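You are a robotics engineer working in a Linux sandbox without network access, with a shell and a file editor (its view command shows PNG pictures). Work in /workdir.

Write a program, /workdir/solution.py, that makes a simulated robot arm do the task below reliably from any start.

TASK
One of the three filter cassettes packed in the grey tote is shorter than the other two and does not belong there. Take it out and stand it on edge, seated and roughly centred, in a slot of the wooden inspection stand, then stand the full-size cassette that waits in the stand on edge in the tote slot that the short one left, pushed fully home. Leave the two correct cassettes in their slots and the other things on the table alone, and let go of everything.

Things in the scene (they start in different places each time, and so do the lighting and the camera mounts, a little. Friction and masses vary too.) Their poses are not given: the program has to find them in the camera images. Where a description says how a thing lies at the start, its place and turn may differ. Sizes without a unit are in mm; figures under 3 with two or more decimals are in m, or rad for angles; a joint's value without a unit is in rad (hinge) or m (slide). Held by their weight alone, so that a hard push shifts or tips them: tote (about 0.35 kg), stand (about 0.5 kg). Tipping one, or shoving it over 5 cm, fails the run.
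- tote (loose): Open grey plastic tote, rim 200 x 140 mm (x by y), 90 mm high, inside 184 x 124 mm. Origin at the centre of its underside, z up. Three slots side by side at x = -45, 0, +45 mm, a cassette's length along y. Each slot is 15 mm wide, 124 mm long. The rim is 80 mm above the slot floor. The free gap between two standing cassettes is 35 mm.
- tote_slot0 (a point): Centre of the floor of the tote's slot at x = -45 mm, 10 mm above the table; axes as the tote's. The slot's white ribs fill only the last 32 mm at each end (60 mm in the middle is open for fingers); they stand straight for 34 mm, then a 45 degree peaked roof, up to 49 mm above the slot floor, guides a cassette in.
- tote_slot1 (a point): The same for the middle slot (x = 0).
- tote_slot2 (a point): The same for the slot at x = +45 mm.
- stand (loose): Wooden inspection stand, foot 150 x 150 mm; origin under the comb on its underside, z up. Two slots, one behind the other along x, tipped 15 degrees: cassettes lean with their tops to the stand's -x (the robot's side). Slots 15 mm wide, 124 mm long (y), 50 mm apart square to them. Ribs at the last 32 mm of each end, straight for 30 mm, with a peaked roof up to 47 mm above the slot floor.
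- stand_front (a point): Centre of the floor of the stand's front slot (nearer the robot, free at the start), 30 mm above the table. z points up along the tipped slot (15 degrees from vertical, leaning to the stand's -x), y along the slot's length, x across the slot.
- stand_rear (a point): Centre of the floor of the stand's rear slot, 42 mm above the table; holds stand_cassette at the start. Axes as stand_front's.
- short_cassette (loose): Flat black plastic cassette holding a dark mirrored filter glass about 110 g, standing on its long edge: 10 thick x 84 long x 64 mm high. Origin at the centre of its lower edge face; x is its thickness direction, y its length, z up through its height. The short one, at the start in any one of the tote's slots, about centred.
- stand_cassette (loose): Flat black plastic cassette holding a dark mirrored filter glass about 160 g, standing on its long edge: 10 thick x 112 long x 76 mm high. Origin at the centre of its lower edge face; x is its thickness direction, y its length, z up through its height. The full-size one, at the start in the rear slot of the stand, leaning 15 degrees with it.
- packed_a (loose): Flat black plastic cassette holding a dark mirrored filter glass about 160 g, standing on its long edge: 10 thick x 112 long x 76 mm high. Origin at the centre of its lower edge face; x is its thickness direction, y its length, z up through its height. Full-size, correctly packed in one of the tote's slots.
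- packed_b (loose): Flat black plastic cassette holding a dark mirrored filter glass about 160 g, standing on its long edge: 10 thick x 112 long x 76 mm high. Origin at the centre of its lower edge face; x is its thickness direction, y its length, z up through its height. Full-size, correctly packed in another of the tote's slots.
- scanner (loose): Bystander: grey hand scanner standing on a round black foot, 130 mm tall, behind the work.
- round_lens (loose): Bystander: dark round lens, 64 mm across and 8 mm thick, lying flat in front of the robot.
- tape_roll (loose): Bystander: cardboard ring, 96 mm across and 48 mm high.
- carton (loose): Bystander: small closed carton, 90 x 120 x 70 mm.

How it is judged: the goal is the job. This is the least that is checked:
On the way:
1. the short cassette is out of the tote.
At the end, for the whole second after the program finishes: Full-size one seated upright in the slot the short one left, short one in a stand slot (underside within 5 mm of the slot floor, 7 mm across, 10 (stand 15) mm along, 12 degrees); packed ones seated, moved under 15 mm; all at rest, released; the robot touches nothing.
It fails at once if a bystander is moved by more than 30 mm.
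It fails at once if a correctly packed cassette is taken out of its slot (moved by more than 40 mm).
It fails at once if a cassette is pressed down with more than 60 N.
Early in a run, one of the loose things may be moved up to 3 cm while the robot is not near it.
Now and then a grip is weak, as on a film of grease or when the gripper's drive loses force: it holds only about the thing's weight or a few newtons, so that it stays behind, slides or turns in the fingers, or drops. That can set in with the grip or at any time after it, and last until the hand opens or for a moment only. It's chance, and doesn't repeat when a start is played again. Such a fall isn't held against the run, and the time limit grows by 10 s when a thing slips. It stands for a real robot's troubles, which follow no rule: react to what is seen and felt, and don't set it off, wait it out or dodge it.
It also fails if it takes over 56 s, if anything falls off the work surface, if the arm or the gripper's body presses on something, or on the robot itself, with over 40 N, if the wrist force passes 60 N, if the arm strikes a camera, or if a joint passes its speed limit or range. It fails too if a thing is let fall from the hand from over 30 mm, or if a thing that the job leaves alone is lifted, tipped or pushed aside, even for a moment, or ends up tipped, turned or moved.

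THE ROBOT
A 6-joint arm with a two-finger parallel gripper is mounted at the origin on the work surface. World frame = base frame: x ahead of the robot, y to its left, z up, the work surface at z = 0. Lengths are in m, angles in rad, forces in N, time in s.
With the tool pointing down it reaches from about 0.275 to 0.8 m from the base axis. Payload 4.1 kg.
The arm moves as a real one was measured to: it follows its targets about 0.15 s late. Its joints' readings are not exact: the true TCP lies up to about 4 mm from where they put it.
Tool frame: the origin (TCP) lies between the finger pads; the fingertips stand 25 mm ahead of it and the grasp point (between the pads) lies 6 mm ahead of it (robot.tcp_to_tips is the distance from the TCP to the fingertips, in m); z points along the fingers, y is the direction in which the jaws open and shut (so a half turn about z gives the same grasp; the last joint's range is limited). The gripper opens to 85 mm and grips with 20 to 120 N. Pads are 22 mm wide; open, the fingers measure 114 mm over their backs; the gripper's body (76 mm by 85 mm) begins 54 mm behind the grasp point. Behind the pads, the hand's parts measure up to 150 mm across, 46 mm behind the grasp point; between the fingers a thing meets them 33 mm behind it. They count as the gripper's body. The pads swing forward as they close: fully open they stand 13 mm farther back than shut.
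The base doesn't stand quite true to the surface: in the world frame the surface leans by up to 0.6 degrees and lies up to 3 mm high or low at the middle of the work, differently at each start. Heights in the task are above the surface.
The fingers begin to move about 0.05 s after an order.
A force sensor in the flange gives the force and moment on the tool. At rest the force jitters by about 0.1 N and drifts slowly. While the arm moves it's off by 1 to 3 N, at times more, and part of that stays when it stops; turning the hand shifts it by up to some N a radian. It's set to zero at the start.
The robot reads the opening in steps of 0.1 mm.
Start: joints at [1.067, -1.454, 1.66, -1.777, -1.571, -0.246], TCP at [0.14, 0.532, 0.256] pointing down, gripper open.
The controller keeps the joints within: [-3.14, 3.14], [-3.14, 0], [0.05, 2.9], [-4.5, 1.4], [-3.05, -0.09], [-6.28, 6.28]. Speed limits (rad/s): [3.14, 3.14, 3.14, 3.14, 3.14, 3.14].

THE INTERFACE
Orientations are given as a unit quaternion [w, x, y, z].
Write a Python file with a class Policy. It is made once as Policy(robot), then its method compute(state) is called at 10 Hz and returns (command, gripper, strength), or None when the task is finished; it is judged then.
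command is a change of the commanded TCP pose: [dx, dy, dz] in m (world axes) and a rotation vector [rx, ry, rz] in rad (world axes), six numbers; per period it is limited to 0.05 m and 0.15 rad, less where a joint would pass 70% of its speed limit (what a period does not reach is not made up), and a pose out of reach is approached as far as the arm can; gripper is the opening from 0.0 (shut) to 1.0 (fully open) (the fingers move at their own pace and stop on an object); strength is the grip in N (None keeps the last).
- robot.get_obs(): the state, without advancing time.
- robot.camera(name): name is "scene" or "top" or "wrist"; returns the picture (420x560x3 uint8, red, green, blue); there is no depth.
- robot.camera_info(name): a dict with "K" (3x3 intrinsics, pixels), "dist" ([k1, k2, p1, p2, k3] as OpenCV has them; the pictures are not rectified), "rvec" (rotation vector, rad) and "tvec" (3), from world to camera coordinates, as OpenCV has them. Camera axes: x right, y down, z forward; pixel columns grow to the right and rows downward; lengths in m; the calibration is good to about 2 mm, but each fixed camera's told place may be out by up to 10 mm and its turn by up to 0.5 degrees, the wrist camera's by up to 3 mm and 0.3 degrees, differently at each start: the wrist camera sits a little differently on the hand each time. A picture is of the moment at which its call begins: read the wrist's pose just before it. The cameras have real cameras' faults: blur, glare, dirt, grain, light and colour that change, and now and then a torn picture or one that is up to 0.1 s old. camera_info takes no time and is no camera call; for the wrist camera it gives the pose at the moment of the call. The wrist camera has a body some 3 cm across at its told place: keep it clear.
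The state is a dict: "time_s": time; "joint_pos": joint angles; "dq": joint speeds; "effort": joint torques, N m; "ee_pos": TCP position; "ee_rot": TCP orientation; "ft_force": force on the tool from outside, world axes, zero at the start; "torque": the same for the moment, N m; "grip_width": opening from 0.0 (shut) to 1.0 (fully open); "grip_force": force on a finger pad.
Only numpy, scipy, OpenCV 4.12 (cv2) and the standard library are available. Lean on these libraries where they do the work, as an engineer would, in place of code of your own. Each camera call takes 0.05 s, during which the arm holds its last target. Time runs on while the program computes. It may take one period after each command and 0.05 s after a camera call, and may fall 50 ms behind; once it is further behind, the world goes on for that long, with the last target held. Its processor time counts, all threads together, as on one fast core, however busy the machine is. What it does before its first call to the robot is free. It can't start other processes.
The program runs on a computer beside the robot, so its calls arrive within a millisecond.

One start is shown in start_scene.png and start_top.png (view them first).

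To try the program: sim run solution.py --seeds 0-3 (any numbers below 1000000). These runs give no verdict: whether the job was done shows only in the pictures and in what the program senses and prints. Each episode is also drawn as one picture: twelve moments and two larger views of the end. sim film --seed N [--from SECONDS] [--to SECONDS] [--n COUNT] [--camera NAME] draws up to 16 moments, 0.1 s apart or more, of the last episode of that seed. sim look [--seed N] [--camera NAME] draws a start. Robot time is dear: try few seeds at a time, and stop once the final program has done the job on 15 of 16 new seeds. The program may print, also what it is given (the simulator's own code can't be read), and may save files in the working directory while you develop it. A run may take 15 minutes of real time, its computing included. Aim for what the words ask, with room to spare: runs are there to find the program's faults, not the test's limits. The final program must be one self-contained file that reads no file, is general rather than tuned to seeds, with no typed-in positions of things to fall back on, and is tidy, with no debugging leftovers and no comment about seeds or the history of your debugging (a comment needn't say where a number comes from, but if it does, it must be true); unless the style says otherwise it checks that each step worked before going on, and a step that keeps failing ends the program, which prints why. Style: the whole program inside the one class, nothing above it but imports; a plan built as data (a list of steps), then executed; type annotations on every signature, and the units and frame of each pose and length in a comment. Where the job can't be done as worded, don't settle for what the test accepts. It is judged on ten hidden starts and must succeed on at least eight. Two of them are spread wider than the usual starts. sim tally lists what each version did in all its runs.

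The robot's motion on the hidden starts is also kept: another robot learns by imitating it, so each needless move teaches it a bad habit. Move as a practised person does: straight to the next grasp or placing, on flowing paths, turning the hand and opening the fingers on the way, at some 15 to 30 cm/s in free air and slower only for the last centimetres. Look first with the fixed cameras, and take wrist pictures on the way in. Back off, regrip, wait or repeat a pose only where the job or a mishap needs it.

View /workdir/start_scene.png

View /workdir/start_top.png

```bash
cd /workdir; ls -la; sim --help; sim run --help; nproc; python3 -V; python3 -c "import matplotlib; print(1)"
```

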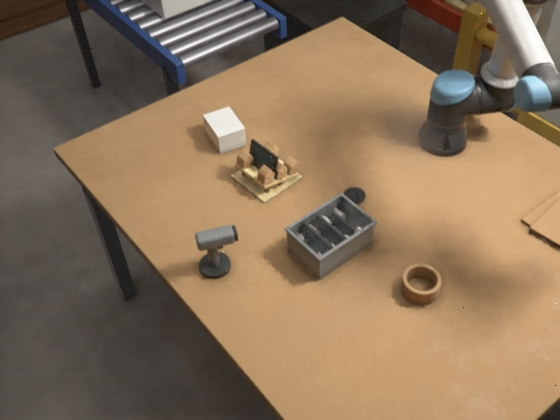

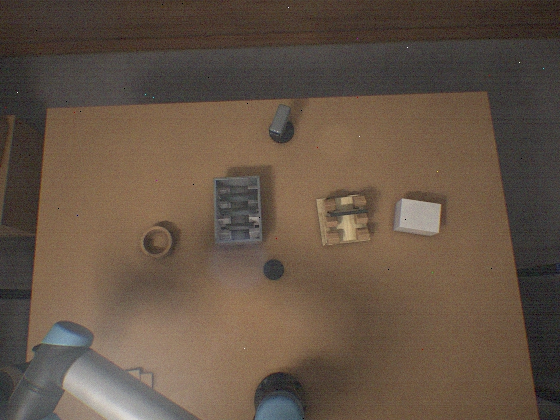

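```text
total 704
drwxr-xr-x  3 agent agent   4096 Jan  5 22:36 .
drwxr-xr-x 23 root  root    4096 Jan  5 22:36 ..
drwxr-xr-x  2 agent agent   4096 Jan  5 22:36 pics
-rw-r--r--  1 agent agent 267468 Jan  1  1970 start_scene.png
-rw-r--r--  1 agent agent 437016 Jan  1  1970 start_top.png
usage: sim [-h] {run,look,film,tally} ...

positional arguments:
  {run,look,film,tally}

options:
  -h, --help            show this help message and exit
usage: sim run [-h] [--seeds SEEDS] [--film] program

positional arguments:
  program

options:
  -h, --help     show this help message and exit
  --seeds SEEDS
  --film
4
Python 3.13.15
Traceback (most recent call last):
  File "<string>", line 1, in <module>
    import matplotlib; print(1)
    ^^^^^^^^^^^^^^^^^
ModuleNotFoundError: No module named 'matplotlib'
```

```bash
cd /workdir; sim look --help; sim film --help; mkdir -p d; cat > probe0.py <<'E'
import numpy as np, cv2, pickle, time, os
class Policy:
    def __init__(s, robot):
        s.r=robot
    def compute(s, st):
        out={'st':st}
        for n in ('scene','top','wrist'):
            out[n]=(s.r.camera_info(n),[s.r.camera(n) for _ in range(3)])
            print(n,out[n][0])
        print(st, s.r.tcp_to_tips, [a for a in dir(s.r)])
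        pickle.dump(out,open('d/p0_%d.pkl'%time.time_ns(),'wb'))
        return None
E
sim run probe0.py --seeds 0-1; ls d pics
```

```text
usage: sim look [-h] [--seed SEED] [--camera CAMERA]

options:
  -h, --help       show this help message and exit
  --seed SEED
  --camera CAMERA
usage: sim film [-h] [--seed SEED] [--from START] [--to STOP] [--n N]
                [--camera CAMERA]

options:
  -h, --help       show this help message and exit
  --seed SEED
  --from START
  --to STOP
  --n N
  --camera CAMERA
seed 0: ran (1.75 s)
  peaks (forces smoothed over 0.04 s; joint_speed as a share of its limit): {'wrist_N': 0.02, 'joint_speed': 0.0}
  printed:
    scene {'K': array([[665.525,   0.   , 304.35 ],
           [  0.   , 665.525, 200.225],
           [  0.   ,   0.   ,   1.   ]]), 'dist': array([0.0874, 0.    , 0.    , 0.    , 0.    ]), 'rvec': array([ 0.89346835,  2.56260369, -0.98954332]), 'tvec': array([ 0.44208077, -0.19514495,  2.09494945])}
    top {'K': array([[404.2675    ,   0.        , 282.69666667],
           [  0.        , 404.39      , 211.36083333],
           [  0.        ,   0.        ,   1.        ]]), 'dist': array([ 5.900e-03, -4.444e-02, -1.500e-04, -7.000e-05,  3.001e-02]), 'rvec': array([ 2.12048737, -2.0828038 ,  0.23083509]), 'tvec': array([-0.04157984,  0.557671  ,  1.16044508])}
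    wrist {'K': array([[234.94916667,   0.        , 279.5       ],
           [  0.        , 234.94916667, 209.5       ],
           [  0.        ,   0.        ,   1.        ]]), 'dist': array([0., 0., 0., 0., 0.]), 'rvec': array([-2.85195092,  0.37134856,  0.04938841]), 'tvec': array([0.0016018 , 0.49533153, 0.52371637])}
    {'time_s': 0.0, 'joint_pos': array([ 1.066884, -1.453512,  1.660032, -1.777296, -1.5708  , -0.246144]), 'dq': array([ 0.00141851, -0.00080865, -0.00340364, -0.00141322, -0.00289822,
           -0.00011142]), 'effort': array([ 8.74132062e-05, -2.81838294e+01, -2.26279459e+01, -2.51245790e+00,
           -1.27557694e-02,  3.87220476e-03]), 'ee_pos': array([0.1402104 , 0.5317978 , 0.25629665]), 'ee_rot': array([ 5.73878900e-06,  7.92124752e-01,  6.10359219e-01, -8.58685376e-06]), 'ft_force': array([0., 0., 0.]), 'torque': array([-5.34848325e-05, -7.52548680e-04,  4.55224523e-04]), 'grip_force': 0.0, 'grip_width': 1.0003278688524588} 0.025 ['PlanningError', '__class__', '__delattr__', '__dict__', '__dir__', '__doc__', '__eq__', '__format__', '__ge__', '__getattribute__', '__getstate__', '__gt__', '__hash__', '__init__', '__init_subclass__', '__le__', '__lt__', '__module__', '__ne__', '__new__', '__reduce__', '__reduce_ex__', '__repr__', '__setattr__', '__sizeof__', '__str__', '__subclasshook__', '__weakref__', 'camera', 'camera_info', 'get_obs', 'tcp_to_tips']
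seed 1: ran (1.75 s)
  peaks (forces smoothed over 0.04 s; joint_speed as a share of its limit): {'wrist_N': 0.03, 'joint_speed': 0.0}
  printed:
    scene {'K': array([[665.525,   0.   , 304.35 ],
           [  0.   , 665.525, 200.225],
           [  0.   ,   0.   ,   1.   ]]), 'dist': array([0.0874, 0.    , 0.    , 0.    , 0.    ]), 'rvec': array([ 0.88666067,  2.58433244, -1.0119777 ]), 'tvec': array([ 0.48004386, -0.22030063,  2.08378861])}
    top {'K': array([[404.2675    ,   0.        , 282.69666667],
           [  0.        , 404.39      , 211.36083333],
           [  0.        ,   0.        ,   1.        ]]), 'dist': array([ 5.900e-03, -4.444e-02, -1.500e-04, -7.000e-05,  3.001e-02]), 'rvec': array([ 1.9971324 , -2.21304346,  0.2447305 ]), 'tvec': array([0.02365812, 0.55669492, 1.13826658])}
    wrist {'K': array([[234.94916667,   0.        , 279.5       ],
           [  0.        , 234.94916667, 209.5       ],
           [  0.        ,   0.        ,   1.        ]]), 'dist': array([0., 0., 0., 0., 0.]), 'rvec': array([-2.85195102,  0.37134846,  0.04938829]), 'tvec': array([0.00160073, 0.49533132, 0.52371698])}
    {'time_s': 0.0, 'joint_pos': array([ 1.066908, -1.453488,  1.660008, -1.77732 , -1.5708  , -0.246084]), 'dq': array([-0.00098892,  0.00043971, -0.00269999, -0.00040833,  0.00330801,
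            0.003166  ]), 'effort': array([-2.65928465e-01, -2.78361741e+01, -2.26768000e+01, -2.52559391e+00,
           -8.69169981e-03,  9.03967037e-03]), 'ee_pos': array([0.14020541, 0.53181526, 0.25629786]), 'ee_rot': array([9.51303867e-07, 7.92135739e-01, 6.10344961e-01, 2.41686549e-06]), 'ft_force': array([0., 0., 0.]), 'torque': array([0.00872247, 0.00581464, 0.00328672]), 'grip_force': 0.0, 'grip_width': 1.0003278688524588} 0.025 ['PlanningError', '__class__', '__delattr__', '__dict__', '__dir__', '__doc__', '__eq__', '__format__', '__ge__', '__getattribute__', '__getstate__', '__gt__', '__hash__', '__init__', '__init_subclass__', '__le__', '__lt__', '__module__', '__ne__', '__new__', '__reduce__', '__reduce_ex__', '__repr__', '__setattr__', '__sizeof__', '__str__', '__subclasshook__', '__weakref__', 'camera', 'camera_info', 'get_obs', 'tcp_to_tips']
2 run
d:
p0_1799188616280676437.pkl
p0_1799188616296813598.pkl

pics:
```

```bash
cd /workdir; cat > v0.py <<'E'
import pickle,glob,cv2,numpy as np
from scipy.spatial.transform import Rotation as R
np.set_printoptions(precision=4,suppress=True)
rows=[]
for f in sorted(glob.glob('d/p0*')):
    o=pickle.load(open(f,'rb'))
    rows.append(np.hstack([o[n][1][0] for n in ('scene','top','wrist')]))
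    for n in ('scene','top','wrist'):
        i=o[n][0];Rc=R.from_rotvec(i['rvec']).as_matrix();c=-Rc.T@i['tvec'];print(n,c)
    Re=R.from_quat(o['st']['ee_rot'],scalar_first=True).as_matrix()
    print(Re);print(Re.T@(c-o['st']['ee_pos']));print(Re.T@Rc.T)
cv2.imwrite('v.png',np.vstack(rows)[...,::-1])
E
python3 v0.py; for s in 2 3 4 5 6 7; do sim look --seed $s --camera top; done; ls pics
```

View /workdir/v.png

```text
scene [1.3325 0.9581 1.3884]
top [ 0.2925 -0.0091  1.2331]
wrist [0.1561 0.596  0.3743]
[[ 0.255  0.967  0.   ]
 [ 0.967 -0.255  0.   ]
 [ 0.     0.    -1.   ]]
[ 0.0661 -0.001  -0.118 ]
[[-0.0011 -0.9645 -0.2642]
 [ 1.     -0.0012  0.0001]
 [-0.0004 -0.2642  0.9645]]
scene [1.3354 0.9276 1.4067]
top [ 0.2881 -0.039   1.2549]
wrist [0.156  0.596  0.3743]
[[ 0.2549  0.967  -0.    ]
 [ 0.967  -0.2549 -0.    ]
 [-0.     -0.     -1.    ]]
[ 0.0661 -0.0011 -0.118 ]
[[-0.0011 -0.9645 -0.2642]
 [ 1.     -0.0012  0.0001]
 [-0.0004 -0.2642  0.9645]]
picture: /workdir/pics/look_1.png
picture: /workdir/pics/look_2.png
picture: /workdir/pics/look_3.png
picture: /workdir/pics/look_4.png
picture: /workdir/pics/look_5.png
picture: /workdir/pics/look_6.png
look_1.png
look_2.png
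look_3.png
look_4.png
look_5.png
look_6.png
```

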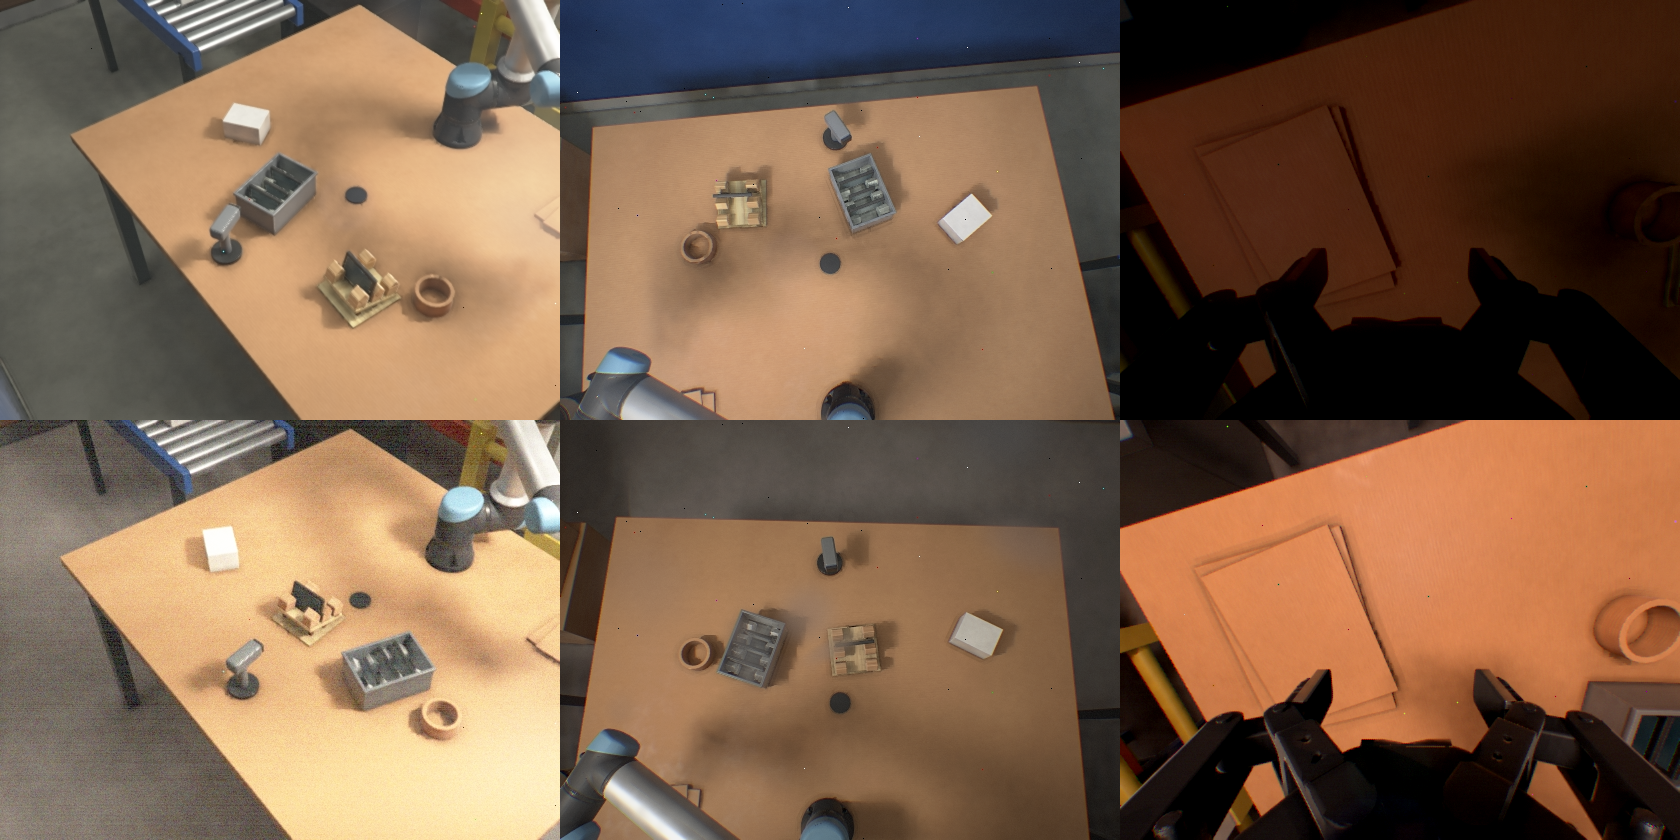

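```bash
cd /workdir; python3 -c "
import cv2,numpy as np
I=[cv2.imread(f'pics/look_{i}.png') for i in range(1,7)];print(I[0].shape)
I=[cv2.resize(i[80:320,100:480],None,fx=2,fy=2,interpolation=cv2.INTER_CUBIC) for i in I]
cv2.imwrite('v.png',np.vstack([np.hstack(I[k:k+2]) for k in (0,2,4)]))"
```

View /workdir/v.png

```text
(420, 560, 3)
```

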